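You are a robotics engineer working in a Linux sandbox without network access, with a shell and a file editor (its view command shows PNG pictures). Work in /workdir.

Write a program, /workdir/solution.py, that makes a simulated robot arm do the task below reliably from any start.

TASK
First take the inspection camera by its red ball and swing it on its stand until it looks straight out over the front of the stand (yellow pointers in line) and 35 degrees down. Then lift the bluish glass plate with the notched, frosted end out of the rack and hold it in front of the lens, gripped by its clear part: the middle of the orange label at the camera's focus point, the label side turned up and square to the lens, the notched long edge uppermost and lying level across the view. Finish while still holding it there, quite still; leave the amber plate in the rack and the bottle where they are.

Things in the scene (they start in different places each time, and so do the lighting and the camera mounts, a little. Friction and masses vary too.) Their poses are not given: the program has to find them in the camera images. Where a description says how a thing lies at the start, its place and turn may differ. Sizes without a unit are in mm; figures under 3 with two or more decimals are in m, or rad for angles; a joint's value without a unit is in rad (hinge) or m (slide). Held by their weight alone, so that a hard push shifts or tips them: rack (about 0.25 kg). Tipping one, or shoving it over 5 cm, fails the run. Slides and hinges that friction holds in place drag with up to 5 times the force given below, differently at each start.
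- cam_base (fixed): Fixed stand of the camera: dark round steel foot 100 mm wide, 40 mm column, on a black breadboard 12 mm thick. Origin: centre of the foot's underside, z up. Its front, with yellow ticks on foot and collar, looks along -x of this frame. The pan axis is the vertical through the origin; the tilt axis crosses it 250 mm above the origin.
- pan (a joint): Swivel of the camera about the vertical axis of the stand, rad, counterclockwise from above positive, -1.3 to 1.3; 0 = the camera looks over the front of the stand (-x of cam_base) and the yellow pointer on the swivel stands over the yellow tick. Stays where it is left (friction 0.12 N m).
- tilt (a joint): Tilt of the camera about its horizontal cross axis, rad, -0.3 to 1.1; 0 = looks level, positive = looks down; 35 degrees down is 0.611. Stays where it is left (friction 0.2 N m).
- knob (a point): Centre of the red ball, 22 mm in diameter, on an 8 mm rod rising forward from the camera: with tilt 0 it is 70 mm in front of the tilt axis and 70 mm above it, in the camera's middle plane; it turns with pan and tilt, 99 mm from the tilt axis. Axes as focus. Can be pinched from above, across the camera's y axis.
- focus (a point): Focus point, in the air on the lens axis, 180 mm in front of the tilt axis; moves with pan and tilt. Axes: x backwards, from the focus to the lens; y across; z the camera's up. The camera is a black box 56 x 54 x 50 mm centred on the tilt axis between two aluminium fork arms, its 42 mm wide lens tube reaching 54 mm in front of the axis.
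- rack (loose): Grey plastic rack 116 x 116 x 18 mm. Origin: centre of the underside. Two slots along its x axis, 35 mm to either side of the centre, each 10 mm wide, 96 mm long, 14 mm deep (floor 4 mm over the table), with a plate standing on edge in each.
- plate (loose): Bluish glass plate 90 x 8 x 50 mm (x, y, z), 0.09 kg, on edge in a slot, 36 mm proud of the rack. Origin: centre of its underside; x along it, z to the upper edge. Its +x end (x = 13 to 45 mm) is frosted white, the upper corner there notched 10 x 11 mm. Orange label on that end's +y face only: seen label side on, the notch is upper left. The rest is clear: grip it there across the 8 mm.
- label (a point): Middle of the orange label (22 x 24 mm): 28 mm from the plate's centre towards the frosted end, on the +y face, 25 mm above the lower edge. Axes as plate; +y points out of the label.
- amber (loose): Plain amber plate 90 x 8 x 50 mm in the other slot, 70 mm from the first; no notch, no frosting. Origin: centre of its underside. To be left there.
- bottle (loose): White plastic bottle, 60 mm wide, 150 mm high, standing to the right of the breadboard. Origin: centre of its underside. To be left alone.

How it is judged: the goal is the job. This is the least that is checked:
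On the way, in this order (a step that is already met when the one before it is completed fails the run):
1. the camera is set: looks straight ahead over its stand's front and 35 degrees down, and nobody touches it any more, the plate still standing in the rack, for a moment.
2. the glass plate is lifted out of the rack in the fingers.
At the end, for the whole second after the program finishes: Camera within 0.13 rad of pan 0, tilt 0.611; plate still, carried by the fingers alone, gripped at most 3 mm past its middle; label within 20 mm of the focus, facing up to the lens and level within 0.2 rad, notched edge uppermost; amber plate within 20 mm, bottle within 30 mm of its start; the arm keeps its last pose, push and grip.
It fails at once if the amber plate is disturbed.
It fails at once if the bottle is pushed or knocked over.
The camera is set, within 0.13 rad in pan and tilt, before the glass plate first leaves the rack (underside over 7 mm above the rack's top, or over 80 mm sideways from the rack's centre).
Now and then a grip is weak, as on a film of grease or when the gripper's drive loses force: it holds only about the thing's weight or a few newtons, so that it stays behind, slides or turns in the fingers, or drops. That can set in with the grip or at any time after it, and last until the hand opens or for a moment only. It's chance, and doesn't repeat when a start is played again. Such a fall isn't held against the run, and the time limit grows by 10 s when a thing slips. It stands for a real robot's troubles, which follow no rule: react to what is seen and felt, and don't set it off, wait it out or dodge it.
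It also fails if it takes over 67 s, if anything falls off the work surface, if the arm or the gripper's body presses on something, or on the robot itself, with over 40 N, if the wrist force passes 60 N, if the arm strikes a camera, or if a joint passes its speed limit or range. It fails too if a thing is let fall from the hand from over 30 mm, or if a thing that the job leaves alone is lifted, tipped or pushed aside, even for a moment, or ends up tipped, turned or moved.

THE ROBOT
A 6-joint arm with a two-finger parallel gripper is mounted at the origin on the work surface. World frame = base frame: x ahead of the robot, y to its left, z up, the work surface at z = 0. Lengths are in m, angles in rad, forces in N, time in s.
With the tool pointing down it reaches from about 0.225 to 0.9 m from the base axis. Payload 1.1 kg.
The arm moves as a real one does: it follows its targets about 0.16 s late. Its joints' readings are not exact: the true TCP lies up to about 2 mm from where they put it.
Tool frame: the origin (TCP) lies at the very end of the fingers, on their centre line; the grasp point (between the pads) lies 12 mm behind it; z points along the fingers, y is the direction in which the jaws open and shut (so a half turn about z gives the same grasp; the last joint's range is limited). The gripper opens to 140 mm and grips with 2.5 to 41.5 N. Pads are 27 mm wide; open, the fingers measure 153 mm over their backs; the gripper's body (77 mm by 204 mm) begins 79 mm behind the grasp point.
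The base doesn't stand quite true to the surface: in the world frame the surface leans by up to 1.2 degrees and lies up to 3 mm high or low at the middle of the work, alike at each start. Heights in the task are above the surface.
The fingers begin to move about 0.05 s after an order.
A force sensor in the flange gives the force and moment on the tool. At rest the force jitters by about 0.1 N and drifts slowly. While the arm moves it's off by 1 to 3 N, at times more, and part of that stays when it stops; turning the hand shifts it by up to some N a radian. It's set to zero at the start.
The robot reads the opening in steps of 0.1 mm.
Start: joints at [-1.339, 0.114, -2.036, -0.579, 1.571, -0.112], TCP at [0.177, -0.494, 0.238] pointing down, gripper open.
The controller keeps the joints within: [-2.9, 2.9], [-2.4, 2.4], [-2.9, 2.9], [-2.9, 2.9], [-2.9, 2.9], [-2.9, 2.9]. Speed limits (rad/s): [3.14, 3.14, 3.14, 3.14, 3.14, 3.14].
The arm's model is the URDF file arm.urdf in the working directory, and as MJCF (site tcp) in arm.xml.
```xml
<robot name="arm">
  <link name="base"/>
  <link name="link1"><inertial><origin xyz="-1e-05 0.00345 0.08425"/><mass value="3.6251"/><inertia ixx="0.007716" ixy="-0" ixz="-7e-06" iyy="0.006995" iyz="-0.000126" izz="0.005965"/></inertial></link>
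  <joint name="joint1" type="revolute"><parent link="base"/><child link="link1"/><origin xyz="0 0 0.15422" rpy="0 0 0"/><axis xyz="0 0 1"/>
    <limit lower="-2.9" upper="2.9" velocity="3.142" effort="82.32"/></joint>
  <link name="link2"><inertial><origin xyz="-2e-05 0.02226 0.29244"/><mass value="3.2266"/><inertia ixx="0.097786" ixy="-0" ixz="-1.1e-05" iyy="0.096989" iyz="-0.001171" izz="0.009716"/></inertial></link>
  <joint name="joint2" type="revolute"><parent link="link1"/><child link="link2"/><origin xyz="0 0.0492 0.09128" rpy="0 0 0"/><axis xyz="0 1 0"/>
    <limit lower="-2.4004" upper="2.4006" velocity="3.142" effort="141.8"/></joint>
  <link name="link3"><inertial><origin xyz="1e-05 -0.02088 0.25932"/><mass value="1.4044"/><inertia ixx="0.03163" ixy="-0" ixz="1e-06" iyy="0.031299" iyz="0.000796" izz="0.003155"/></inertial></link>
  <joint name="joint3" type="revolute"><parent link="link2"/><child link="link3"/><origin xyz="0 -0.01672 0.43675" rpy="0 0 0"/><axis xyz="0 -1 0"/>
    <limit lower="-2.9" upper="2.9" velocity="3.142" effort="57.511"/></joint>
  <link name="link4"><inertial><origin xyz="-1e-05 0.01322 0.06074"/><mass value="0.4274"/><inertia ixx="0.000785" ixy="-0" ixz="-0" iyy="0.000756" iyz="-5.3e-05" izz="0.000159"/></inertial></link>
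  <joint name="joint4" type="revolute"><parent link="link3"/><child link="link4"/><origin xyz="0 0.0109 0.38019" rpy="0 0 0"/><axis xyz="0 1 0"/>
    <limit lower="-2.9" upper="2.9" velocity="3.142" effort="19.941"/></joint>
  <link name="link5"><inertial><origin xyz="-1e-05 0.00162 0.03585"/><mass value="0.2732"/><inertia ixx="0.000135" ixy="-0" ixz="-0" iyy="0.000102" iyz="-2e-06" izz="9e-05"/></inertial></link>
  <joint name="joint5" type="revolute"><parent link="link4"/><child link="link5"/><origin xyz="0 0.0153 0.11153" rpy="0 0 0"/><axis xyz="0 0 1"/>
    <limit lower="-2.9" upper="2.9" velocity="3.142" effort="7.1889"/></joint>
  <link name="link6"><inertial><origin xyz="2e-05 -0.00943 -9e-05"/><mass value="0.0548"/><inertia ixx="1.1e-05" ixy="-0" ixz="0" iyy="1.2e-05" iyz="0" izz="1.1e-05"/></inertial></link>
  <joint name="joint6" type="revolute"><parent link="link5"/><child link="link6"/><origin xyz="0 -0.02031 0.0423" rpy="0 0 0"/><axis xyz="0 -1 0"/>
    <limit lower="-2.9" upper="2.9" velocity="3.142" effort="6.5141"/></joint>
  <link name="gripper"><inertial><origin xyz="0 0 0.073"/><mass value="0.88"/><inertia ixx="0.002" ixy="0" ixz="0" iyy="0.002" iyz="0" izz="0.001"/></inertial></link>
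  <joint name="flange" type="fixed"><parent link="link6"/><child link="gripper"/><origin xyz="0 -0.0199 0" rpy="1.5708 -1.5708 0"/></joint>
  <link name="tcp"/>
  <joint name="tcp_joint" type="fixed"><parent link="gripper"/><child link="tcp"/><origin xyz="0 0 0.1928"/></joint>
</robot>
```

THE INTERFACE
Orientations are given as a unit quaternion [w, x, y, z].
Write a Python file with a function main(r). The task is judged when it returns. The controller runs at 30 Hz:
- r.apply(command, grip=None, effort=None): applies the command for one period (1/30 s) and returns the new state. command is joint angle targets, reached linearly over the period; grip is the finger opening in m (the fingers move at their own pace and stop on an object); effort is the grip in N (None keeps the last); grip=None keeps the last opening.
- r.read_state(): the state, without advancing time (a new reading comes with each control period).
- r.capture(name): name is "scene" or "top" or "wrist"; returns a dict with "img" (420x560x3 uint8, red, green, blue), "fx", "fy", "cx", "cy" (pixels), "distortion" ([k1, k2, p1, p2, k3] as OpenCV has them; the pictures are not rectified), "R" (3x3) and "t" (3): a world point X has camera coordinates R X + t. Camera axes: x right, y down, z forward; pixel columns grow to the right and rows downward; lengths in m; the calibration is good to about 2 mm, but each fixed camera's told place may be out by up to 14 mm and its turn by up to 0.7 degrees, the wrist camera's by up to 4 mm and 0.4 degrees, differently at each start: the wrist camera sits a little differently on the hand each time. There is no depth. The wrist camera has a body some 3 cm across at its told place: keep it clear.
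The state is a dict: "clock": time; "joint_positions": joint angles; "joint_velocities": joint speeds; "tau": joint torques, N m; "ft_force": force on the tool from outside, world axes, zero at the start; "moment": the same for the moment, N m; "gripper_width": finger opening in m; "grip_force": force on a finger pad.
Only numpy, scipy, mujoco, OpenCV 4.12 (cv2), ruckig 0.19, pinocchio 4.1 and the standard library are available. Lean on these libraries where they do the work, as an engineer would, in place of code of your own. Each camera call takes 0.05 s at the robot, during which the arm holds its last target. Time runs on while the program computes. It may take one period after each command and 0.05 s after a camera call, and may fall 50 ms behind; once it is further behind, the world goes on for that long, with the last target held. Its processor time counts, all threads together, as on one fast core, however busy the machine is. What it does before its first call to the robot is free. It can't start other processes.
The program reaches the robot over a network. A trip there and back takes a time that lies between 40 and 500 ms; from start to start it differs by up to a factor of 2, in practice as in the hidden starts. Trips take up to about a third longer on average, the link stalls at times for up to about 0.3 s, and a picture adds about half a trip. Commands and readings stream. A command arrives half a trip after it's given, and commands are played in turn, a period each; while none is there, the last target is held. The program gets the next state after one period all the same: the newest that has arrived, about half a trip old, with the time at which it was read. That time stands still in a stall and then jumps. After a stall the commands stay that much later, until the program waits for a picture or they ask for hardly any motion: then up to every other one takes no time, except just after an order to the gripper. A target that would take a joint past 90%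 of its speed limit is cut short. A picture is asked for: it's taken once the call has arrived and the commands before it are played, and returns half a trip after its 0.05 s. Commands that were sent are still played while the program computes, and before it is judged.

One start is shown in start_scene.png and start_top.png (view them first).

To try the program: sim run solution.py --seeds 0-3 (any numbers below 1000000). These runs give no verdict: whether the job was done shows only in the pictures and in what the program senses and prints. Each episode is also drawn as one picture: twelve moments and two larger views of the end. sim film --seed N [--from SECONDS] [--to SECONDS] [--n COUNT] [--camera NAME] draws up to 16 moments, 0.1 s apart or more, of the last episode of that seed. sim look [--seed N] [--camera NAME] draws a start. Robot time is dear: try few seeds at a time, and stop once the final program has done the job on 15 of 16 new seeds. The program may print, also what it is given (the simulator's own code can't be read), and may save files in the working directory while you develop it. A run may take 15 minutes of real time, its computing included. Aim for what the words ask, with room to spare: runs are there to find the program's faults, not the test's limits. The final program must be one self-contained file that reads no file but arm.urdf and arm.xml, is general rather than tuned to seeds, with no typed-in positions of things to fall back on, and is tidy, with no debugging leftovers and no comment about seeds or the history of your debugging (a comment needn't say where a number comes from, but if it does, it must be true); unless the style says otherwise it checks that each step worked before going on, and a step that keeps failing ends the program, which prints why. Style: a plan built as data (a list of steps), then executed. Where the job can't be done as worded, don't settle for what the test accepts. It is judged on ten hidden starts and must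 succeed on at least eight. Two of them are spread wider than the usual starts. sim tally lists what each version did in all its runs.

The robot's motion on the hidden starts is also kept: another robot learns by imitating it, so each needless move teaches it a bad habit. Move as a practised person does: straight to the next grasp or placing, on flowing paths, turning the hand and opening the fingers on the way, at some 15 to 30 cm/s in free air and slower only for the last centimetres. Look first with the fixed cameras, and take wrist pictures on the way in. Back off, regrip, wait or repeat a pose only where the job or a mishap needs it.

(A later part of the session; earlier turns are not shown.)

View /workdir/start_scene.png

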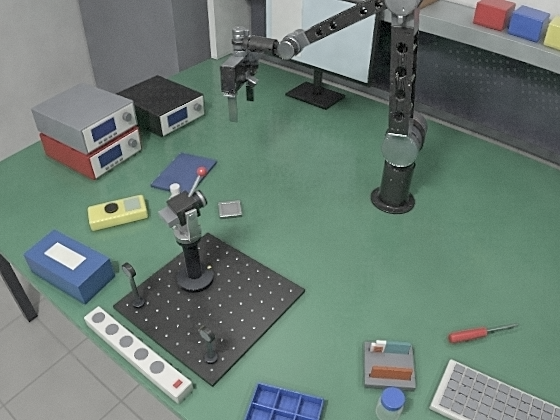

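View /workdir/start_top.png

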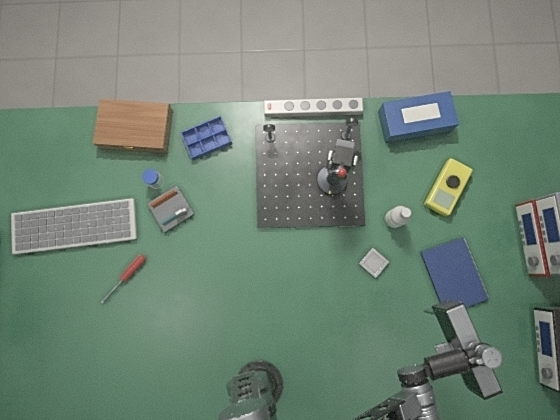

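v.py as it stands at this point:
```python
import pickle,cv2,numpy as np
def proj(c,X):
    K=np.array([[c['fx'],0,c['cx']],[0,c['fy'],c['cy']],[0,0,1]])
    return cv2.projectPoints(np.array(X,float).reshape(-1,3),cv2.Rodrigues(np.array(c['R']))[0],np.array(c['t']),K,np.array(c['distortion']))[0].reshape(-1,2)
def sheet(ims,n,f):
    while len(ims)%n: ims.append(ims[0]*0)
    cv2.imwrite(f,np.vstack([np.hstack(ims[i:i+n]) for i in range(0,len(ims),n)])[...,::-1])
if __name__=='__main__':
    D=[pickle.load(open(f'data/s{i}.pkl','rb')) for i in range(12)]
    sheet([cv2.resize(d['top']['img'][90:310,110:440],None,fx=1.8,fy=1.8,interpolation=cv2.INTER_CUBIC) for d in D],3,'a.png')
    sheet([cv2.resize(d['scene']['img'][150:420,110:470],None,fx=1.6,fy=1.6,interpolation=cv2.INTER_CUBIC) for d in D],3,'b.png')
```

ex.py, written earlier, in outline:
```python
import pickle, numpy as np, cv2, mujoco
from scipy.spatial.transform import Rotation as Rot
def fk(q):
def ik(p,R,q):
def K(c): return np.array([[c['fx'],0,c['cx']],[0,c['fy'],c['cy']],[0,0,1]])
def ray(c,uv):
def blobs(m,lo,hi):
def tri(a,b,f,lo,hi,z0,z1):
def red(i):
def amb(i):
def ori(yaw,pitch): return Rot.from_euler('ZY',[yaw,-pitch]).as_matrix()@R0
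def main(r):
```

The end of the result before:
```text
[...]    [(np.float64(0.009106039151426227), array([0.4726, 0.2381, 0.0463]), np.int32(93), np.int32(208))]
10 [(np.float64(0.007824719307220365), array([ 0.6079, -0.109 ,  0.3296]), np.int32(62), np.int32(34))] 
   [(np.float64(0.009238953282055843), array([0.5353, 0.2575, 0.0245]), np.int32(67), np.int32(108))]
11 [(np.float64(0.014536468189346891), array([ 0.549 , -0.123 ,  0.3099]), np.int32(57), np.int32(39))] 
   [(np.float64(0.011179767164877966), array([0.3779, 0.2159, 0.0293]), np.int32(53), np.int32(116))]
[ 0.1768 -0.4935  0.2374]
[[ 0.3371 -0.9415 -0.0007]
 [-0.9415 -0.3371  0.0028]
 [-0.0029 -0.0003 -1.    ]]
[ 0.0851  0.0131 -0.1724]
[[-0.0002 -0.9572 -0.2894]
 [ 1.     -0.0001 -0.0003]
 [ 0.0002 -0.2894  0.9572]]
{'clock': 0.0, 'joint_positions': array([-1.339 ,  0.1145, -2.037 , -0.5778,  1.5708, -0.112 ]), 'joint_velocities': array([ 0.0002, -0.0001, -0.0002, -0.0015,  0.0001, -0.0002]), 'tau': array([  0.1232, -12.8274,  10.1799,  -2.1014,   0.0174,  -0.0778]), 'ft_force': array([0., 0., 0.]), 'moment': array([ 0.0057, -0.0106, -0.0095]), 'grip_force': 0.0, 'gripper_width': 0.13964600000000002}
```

```bash
cd /workdir; for s in 0 4 7 9; do sim run ex.py --seeds $s; done; ls data pics; python -c "
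from v import *;import glob
sheet([c['img'] for f in sorted(glob.glob('data/e_*')) for c in pickle.load(open(f,'rb'))['w'][:3]],3,'a.png')
sheet([c['img'] for f in sorted(glob.glob('data/e_*')) for c in pickle.load(open(f,'rb'))['w'][3:6]],3,'b.png')"
```

View /workdir/a.png

View /workdir/b.png

```text
seed 0: ran (11.82 s)
  peaks (forces smoothed over 0.04 s; joint_speed as a share of its limit): {'wrist_N': 0.76, 'joint_speed': 0.32}
  printed:
    [ 0.60958678 -0.19148473  0.33631021] [0.59247066 0.1905188  0.0589545 ]
seed 0 drawn, picture: /workdir/pics/film_13_0.png
1 run
seed 4: ran (11.45 s)
  peaks (forces smoothed over 0.04 s; joint_speed as a share of its limit): {'wrist_N': 0.75, 'joint_speed': 0.34}
  printed:
    [ 0.60687341 -0.12289418  0.34075674] [0.54540434 0.25372438 0.04047034]
seed 4 drawn, picture: /workdir/pics/film_14_4.png
1 run
seed 7: ran (11.44 s)
  peaks (forces smoothed over 0.04 s; joint_speed as a share of its limit): {'wrist_N': 0.69, 'joint_speed': 0.36}
  printed:
    [ 0.61762403 -0.0311825   0.31506584] [0.50158153 0.25522681 0.03796924]
seed 7 drawn, picture: /workdir/pics/film_15_7.png
1 run
seed 9: ran (12.05 s)
  peaks (forces smoothed over 0.04 s; joint_speed as a share of its limit): {'wrist_N': 0.69, 'joint_speed': 0.3}
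  printed:
    [ 0.56752208 -0.25494641  0.3169104 ] [0.47260293 0.23814858 0.04630895]
seed 9 drawn, picture: /workdir/pics/film_16_9.png
1 run
data:
e_122.pkl
e_191.pkl
e_254.pkl
e_31.pkl
s0.pkl
s1.pkl
s10.pkl
s11.pkl
s2.pkl
s3.pkl
s4.pkl
s5.pkl
s6.pkl
s7.pkl
s8.pkl
s9.pkl

pics:
film_13_0.png
film_14_4.png
film_15_7.png
film_16_9.png
look_1.png
look_2.png
look_3.png
look_4.png
```

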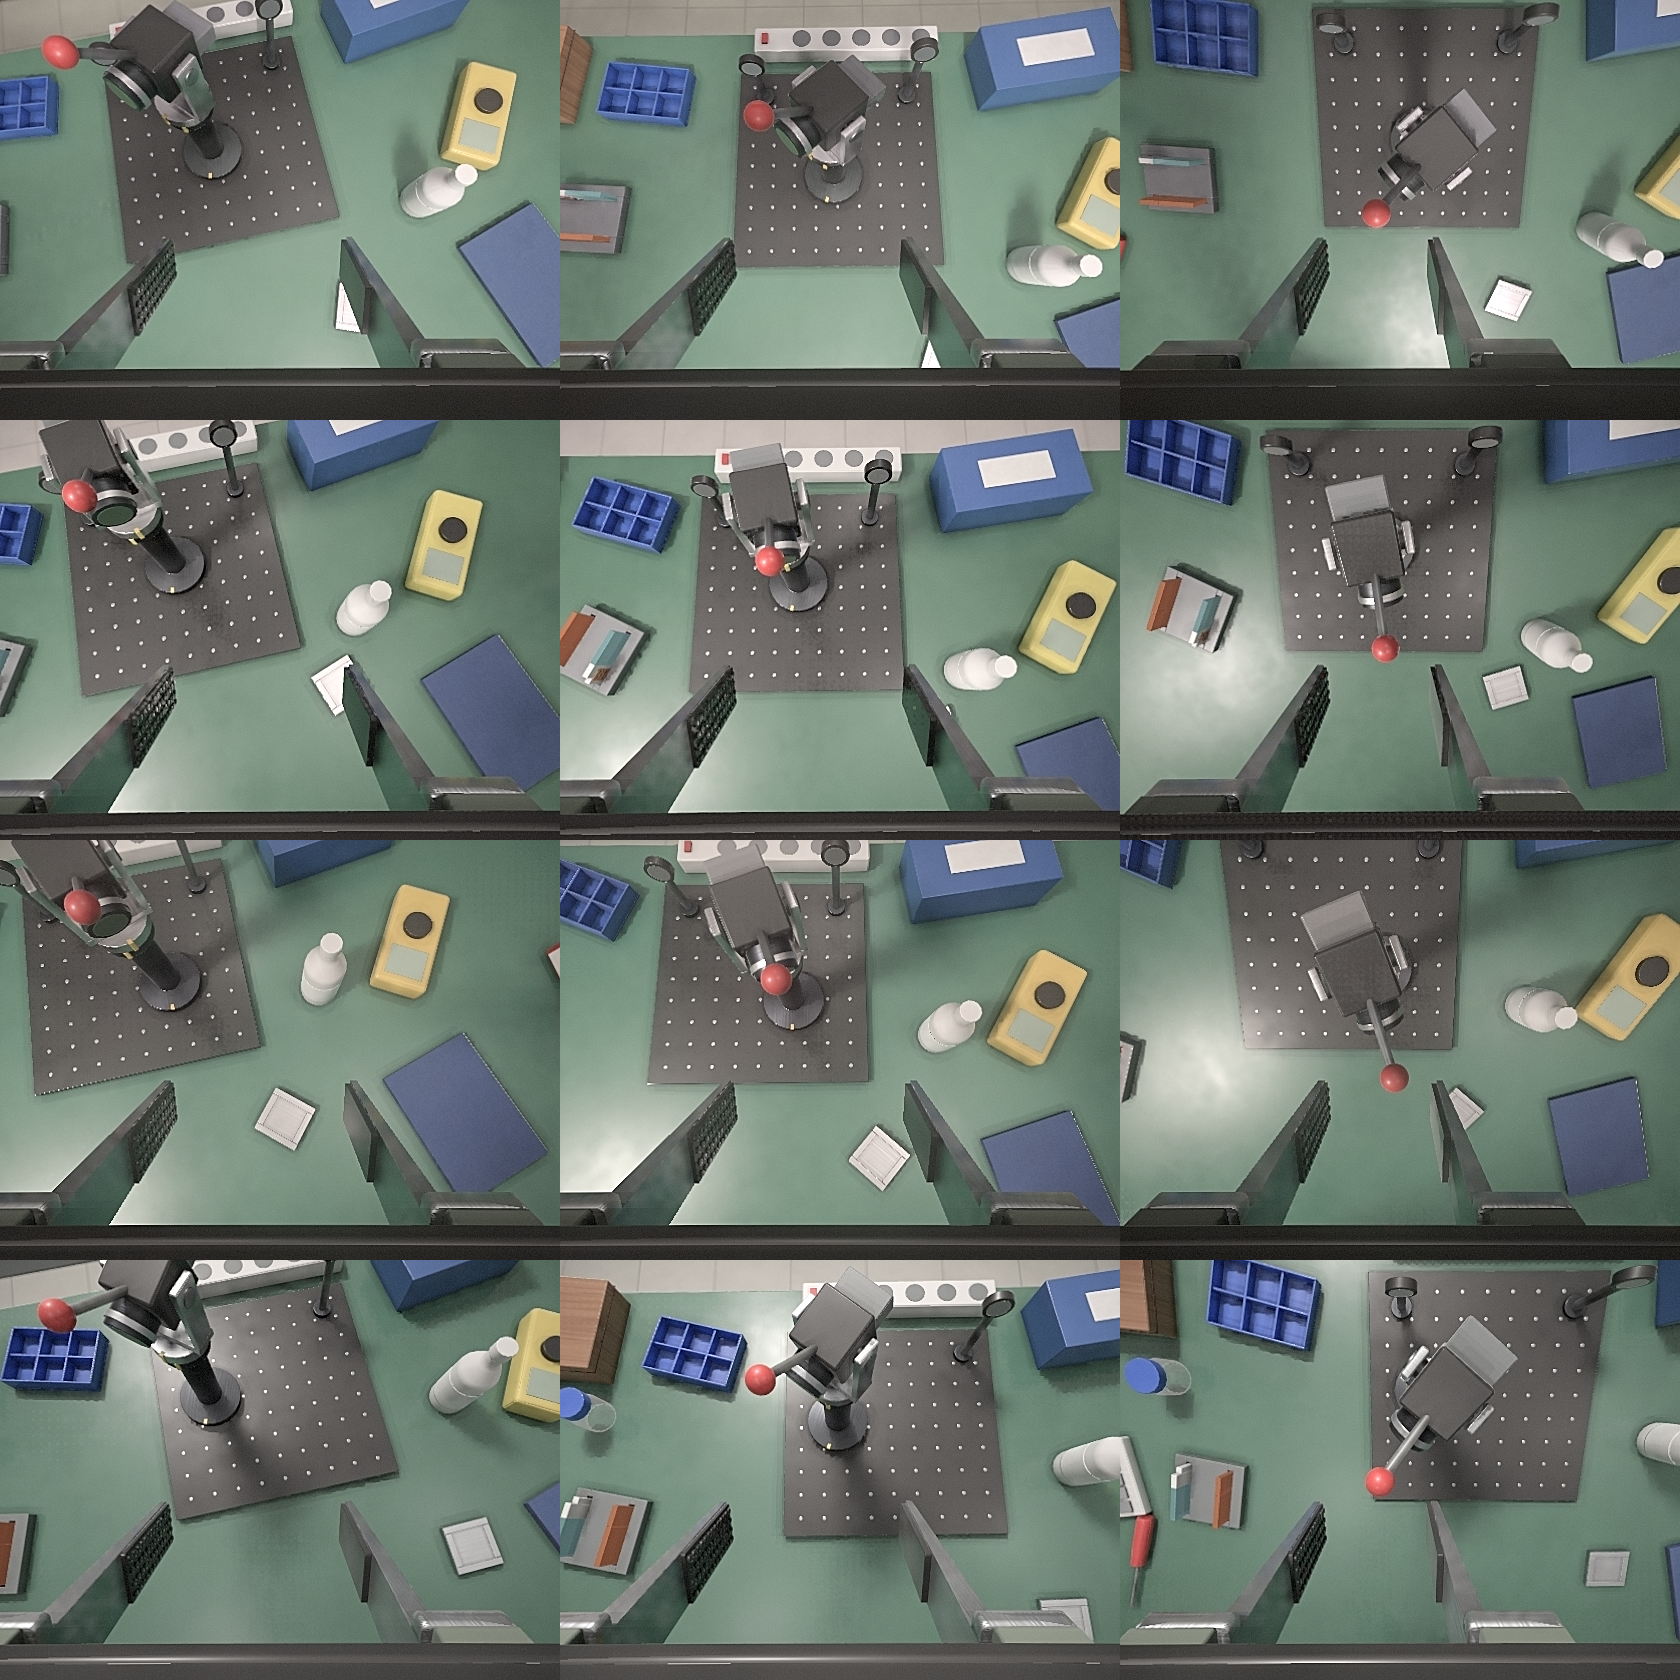

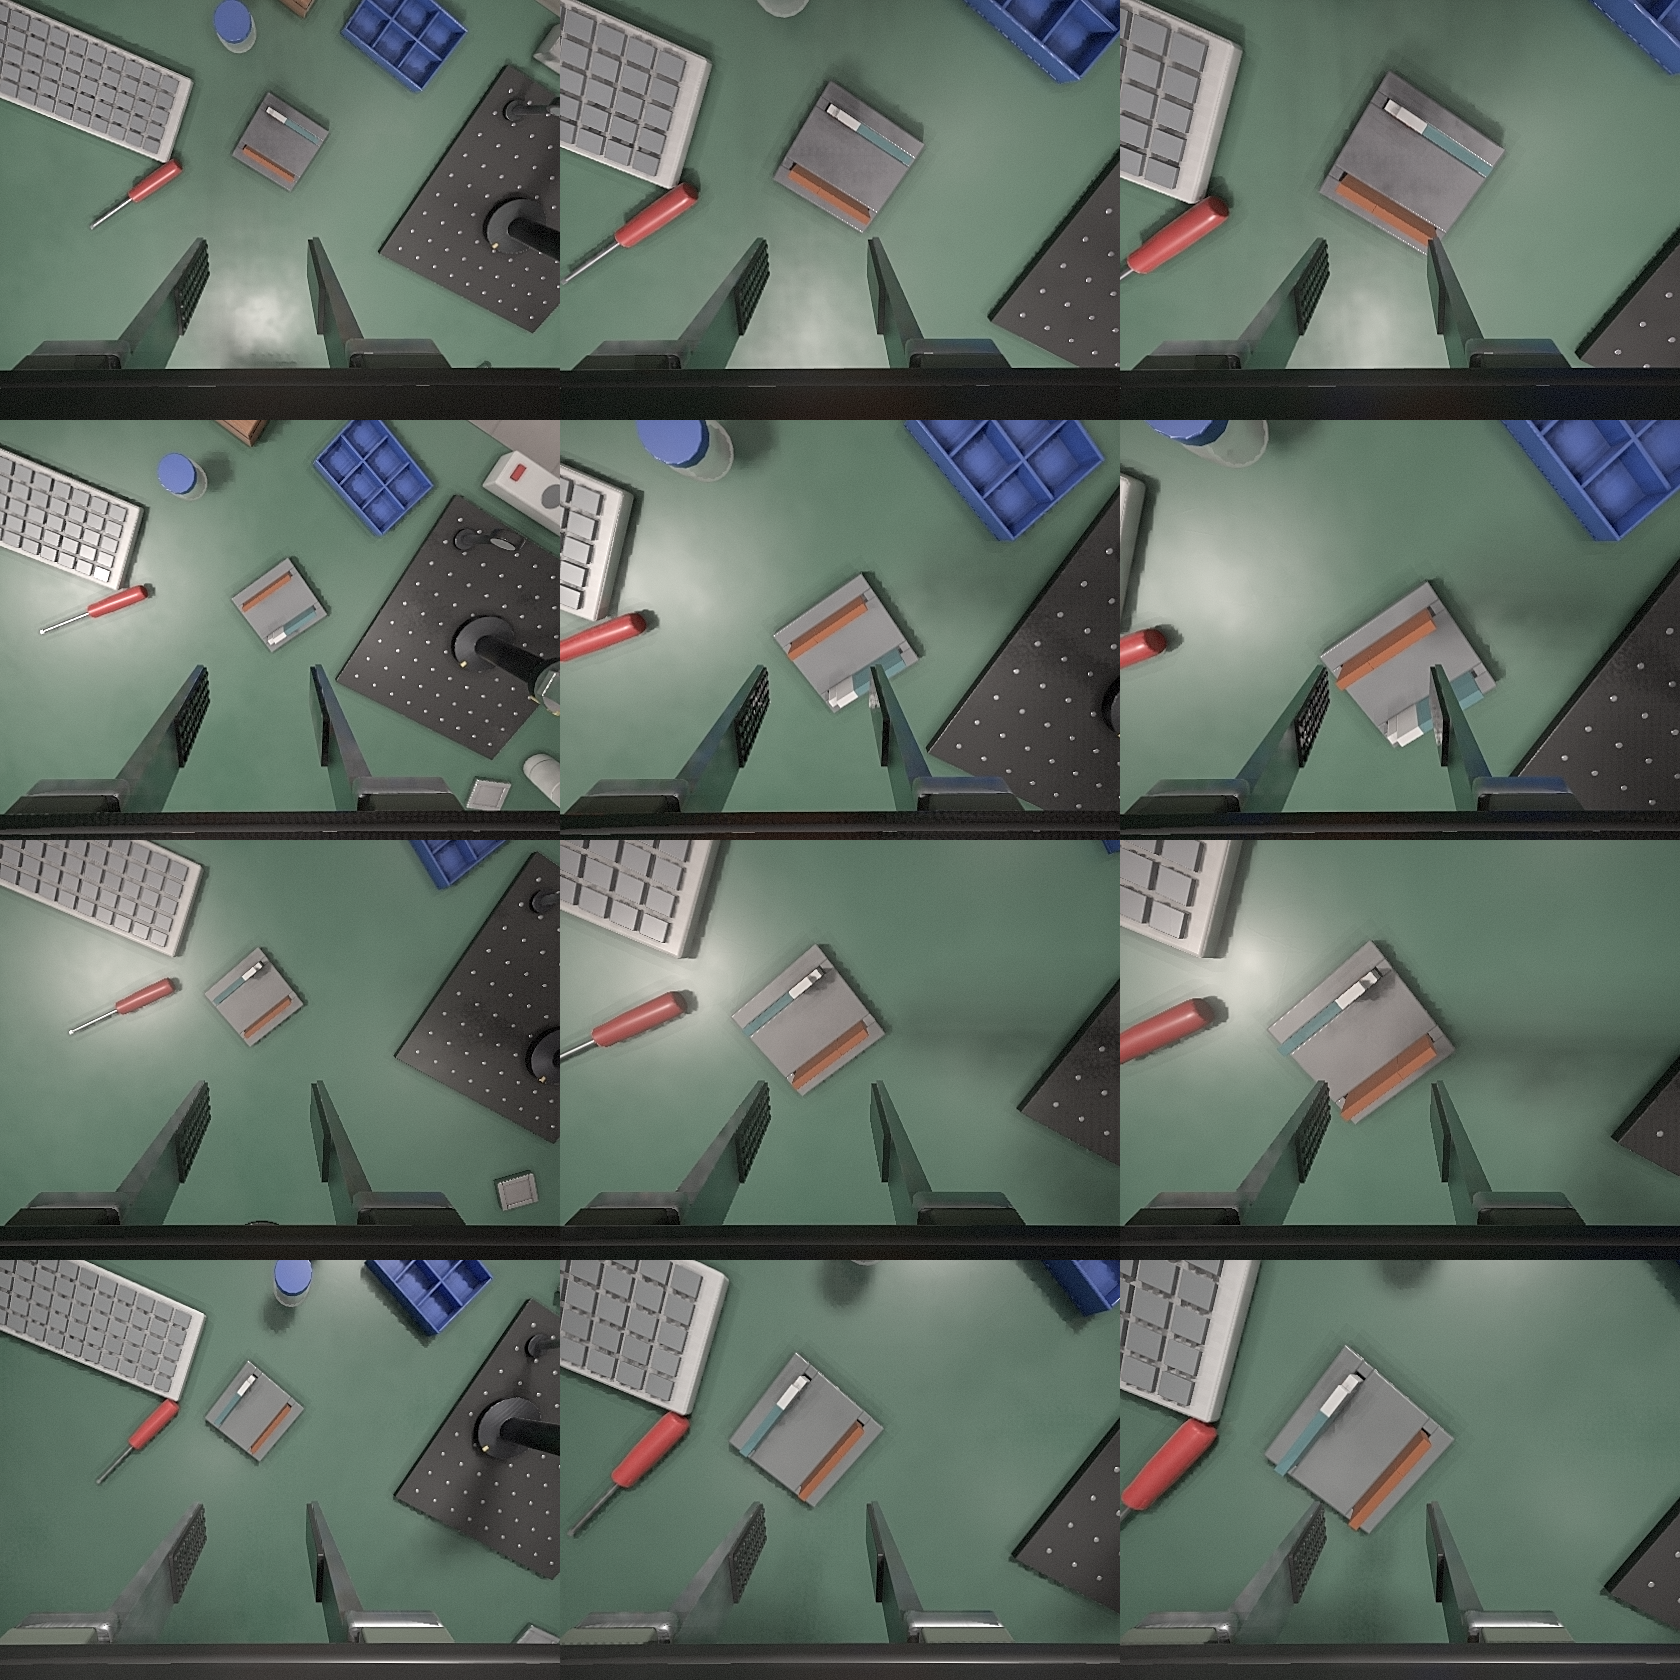

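```bash
cd /workdir; cat > t1.py <<'E'
from v import *;import glob
from ex import *
np.set_printoptions(precision=4,suppress=True,linewidth=150)
E=[pickle.load(open(f,'rb')) for f in sorted(glob.glob('data/e_*'))]
up=lambda i,k:cv2.resize(i,None,fx=k,fy=k,interpolation=cv2.INTER_CUBIC)
sheet([up(d['w'][0]['img'][20:200,70:250],5) for d in E],2,'a.png')
sheet([up(d['w'][2]['img'][170:350,160:340],5) for d in E],2,'b.png')
for d in E[:2]:
  for c in d['w']:
    p,R=fk(c['q']);p2,R2=fk(c['s']['joint_positions']);o=-np.array(c['R']).T@c['t']
    print(R.T@(o-p),R2.T@(o-p2),c['s']['clock'],c['s']['ft_force'],c['s']['moment'],c['s']['gripper_width'])
for c,s in E[0]['log'][:100:3]: print(round(s['clock'],3),c[0].round(3),s['joint_positions'][0].round(3),s['ft_force'],s['gripper_width'])
E
python t1.py
```

View /workdir/a.png

View /workdir/b.png

```text
[ 0.0844  0.0214 -0.1704] [ 0.0847  0.0185 -0.1711] 2.7417 [ 2.9071 -0.7441  0.386 ] [0.0683 0.2179 0.0331] 0.09995300000000001
[ 0.0793  0.0181 -0.1736] [ 0.0811  0.0166 -0.1732] 3.9417 [ 4.7009 -1.9751  0.166 ] [-0.0377  0.1487  0.0233] 0.09995300000000001
[ 0.0751  0.0194 -0.1719] [ 0.078   0.0173 -0.1724] 5.3167 [ 6.631  -1.8219  0.3324] [-0.0232 -0.2228  0.0599] 0.059998
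[ 0.0848  0.0214 -0.1729] [ 0.0849  0.0186 -0.1727] 7.5083 [ 8.2646 -0.1608 -0.4889] [ 0.0296 -0.2502  0.0831] 0.059998
[ 0.0871  0.0137 -0.1811] [ 0.0865  0.0133 -0.1789] 8.9083 [ 8.8083 -0.2235  0.403 ] [-0.0091 -0.2665  0.091 ] 0.059998
[ 0.0854  0.0131 -0.178 ] [ 0.0853  0.0131 -0.1766] 9.9083 [ 7.9608 -0.623   0.105 ] [ 0.0072 -0.2624  0.073 ] 0.059998
[ 0.0851  0.013  -0.1728] [ 0.085   0.013  -0.1721] 10.1083 [ 8.704  -0.3261 -0.0608] [ 0.0101 -0.2674  0.0932] 0.059998
[ 0.0832  0.0207 -0.1707] [ 0.0837  0.0187 -0.1712] 2.925 [-7.8014 -3.597  -4.9529] [-0.0341  0.6699 -0.0263] 0.09995300000000001
[ 0.0793  0.018  -0.1736] [ 0.0807  0.0169 -0.1733] 4.175 [-10.1533  -4.9382  -4.1946] [-0.1526  0.6664  0.0285] 0.09995300000000001
[ 0.0748  0.0198 -0.1717] [ 0.0775  0.0177 -0.1722] 5.4083 [-11.4898  -4.5289  -0.5157] [-0.1445  0.3513  0.0966] 0.059998
[ 0.0839  0.0214 -0.1728] [ 0.0842  0.0191 -0.1727] 7.6583 [-12.9137  -9.8197  -0.4067] [-0.3024  0.4357  0.1365] 0.059998
[ 0.0869  0.0138 -0.1809] [ 0.0866  0.0135 -0.1795] 9.1 [-13.5947 -10.1769  -0.6636] [-0.3327  0.4529  0.1433] 0.059998
[ 0.0853  0.0131 -0.178 ] [ 0.0853  0.0131 -0.1773] 10.2167 [-13.364  -10.5236  -0.4845] [-0.3494  0.4306  0.1496] 0.059998
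[ 0.0852  0.013  -0.1729] [ 0.085   0.013  -0.1722] 10.4583 [-13.0419 -10.5182   0.2188] [-0.3465  0.4328  0.1406] 0.059998
0.575 -1.338 -1.339 [-0.1665 -0.1351  0.0029] 0.13964600000000002
0.683 -1.331 -1.339 [0.0366 0.3018 0.1352] 0.13964600000000002
0.783 -1.314 -1.339 [-0.1461 -0.4079 -0.1328] 0.12929700000000002
0.883 -1.291 -1.335 [ 0.3012  0.6882 -0.6995] 0.108992
0.975 -1.26 -1.324 [ 0.1386 -0.4413 -0.1501] 0.101263
1.075 -1.225 -1.304 [0.7042 0.4572 0.537 ] 0.10021500000000001
1.183 -1.184 -1.275 [0.4829 0.2391 0.4061] 0.09995300000000001
1.283 -1.14 -1.242 [ 0.2493 -0.0789  0.1915] 0.09995300000000001
1.383 -1.094 -1.204 [ 1.5974 -0.0125 -1.6202] 0.09995300000000001
1.475 -1.045 -1.166 [ 0.877  -0.8528 -2.3506] 0.09995300000000001
1.583 -0.997 -1.117 [ 1.4055 -1.7606 -0.4187] 0.09995300000000001
1.675 -0.948 -1.074 [ 0.9379 -0.38    0.5072] 0.09995300000000001
1.783 -0.901 -1.022 [ 2.6915 -1.4373 -0.4764] 0.09995300000000001
1.883 -0.856 -0.973 [ 2.7919 -1.5598  0.4771] 0.09995300000000001
1.983 -0.814 -0.925 [ 3.4712 -1.1537  0.8371] 0.09995300000000001
2.067 -0.777 -0.887 [ 3.0798 -0.7076  1.2078] 0.09995300000000001
2.183 -0.744 -0.836 [ 2.8638 -1.4041  0.9612] 0.09995300000000001
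2.283 -0.718 -0.796 [ 2.262  -1.4883  0.661 ] 0.09995300000000001
2.383 -0.7 -0.762 [ 3.6304 -2.1433 -0.316 ] 0.09995300000000001
2.483 -0.689 -0.732 [ 3.2082 -1.8624  0.2605] 0.09995300000000001
2.775 -0.686 -0.69 [ 3.163  -1.2997  0.2589] 0.09995300000000001
2.883 -0.678 -0.688 [ 3.4175 -1.391   0.4955] 0.09995300000000001
2.983 -0.662 -0.687 [ 3.6076 -2.1201  0.0037] 0.09995300000000001
3.083 -0.64 -0.681 [ 3.1114 -1.7745 -0.2884] 0.09995300000000001
3.175 -0.614 -0.669 [ 3.4251 -1.7034  0.4282] 0.09995300000000001
3.283 -0.587 -0.648 [ 3.9442 -1.5445  0.6647] 0.09995300000000001
3.383 -0.561 -0.625 [ 5.034  -1.2374  0.2415] 0.09995300000000001
3.483 -0.537 -0.598 [ 4.6228 -1.1853 -0.197 ] 0.09995300000000001
3.583 -0.519 -0.572 [ 4.7131 -1.4058  0.8955] 0.09995300000000001
3.675 -0.508 -0.55 [ 3.8132 -1.822  -0.5587] 0.09995300000000001
3.967 -0.505 -0.508 [ 4.6673 -2.039   0.1351] 0.09995300000000001
3.967 -0.495 -0.508 [ 4.6673 -2.039   0.1351] 0.09995300000000001
3.967 -0.476 -0.508 [ 4.6673 -2.039   0.1351] 0.09995300000000001
4.275 -0.451 -0.506 [ 4.735  -2.0891  0.4324] 0.09995300000000001
```

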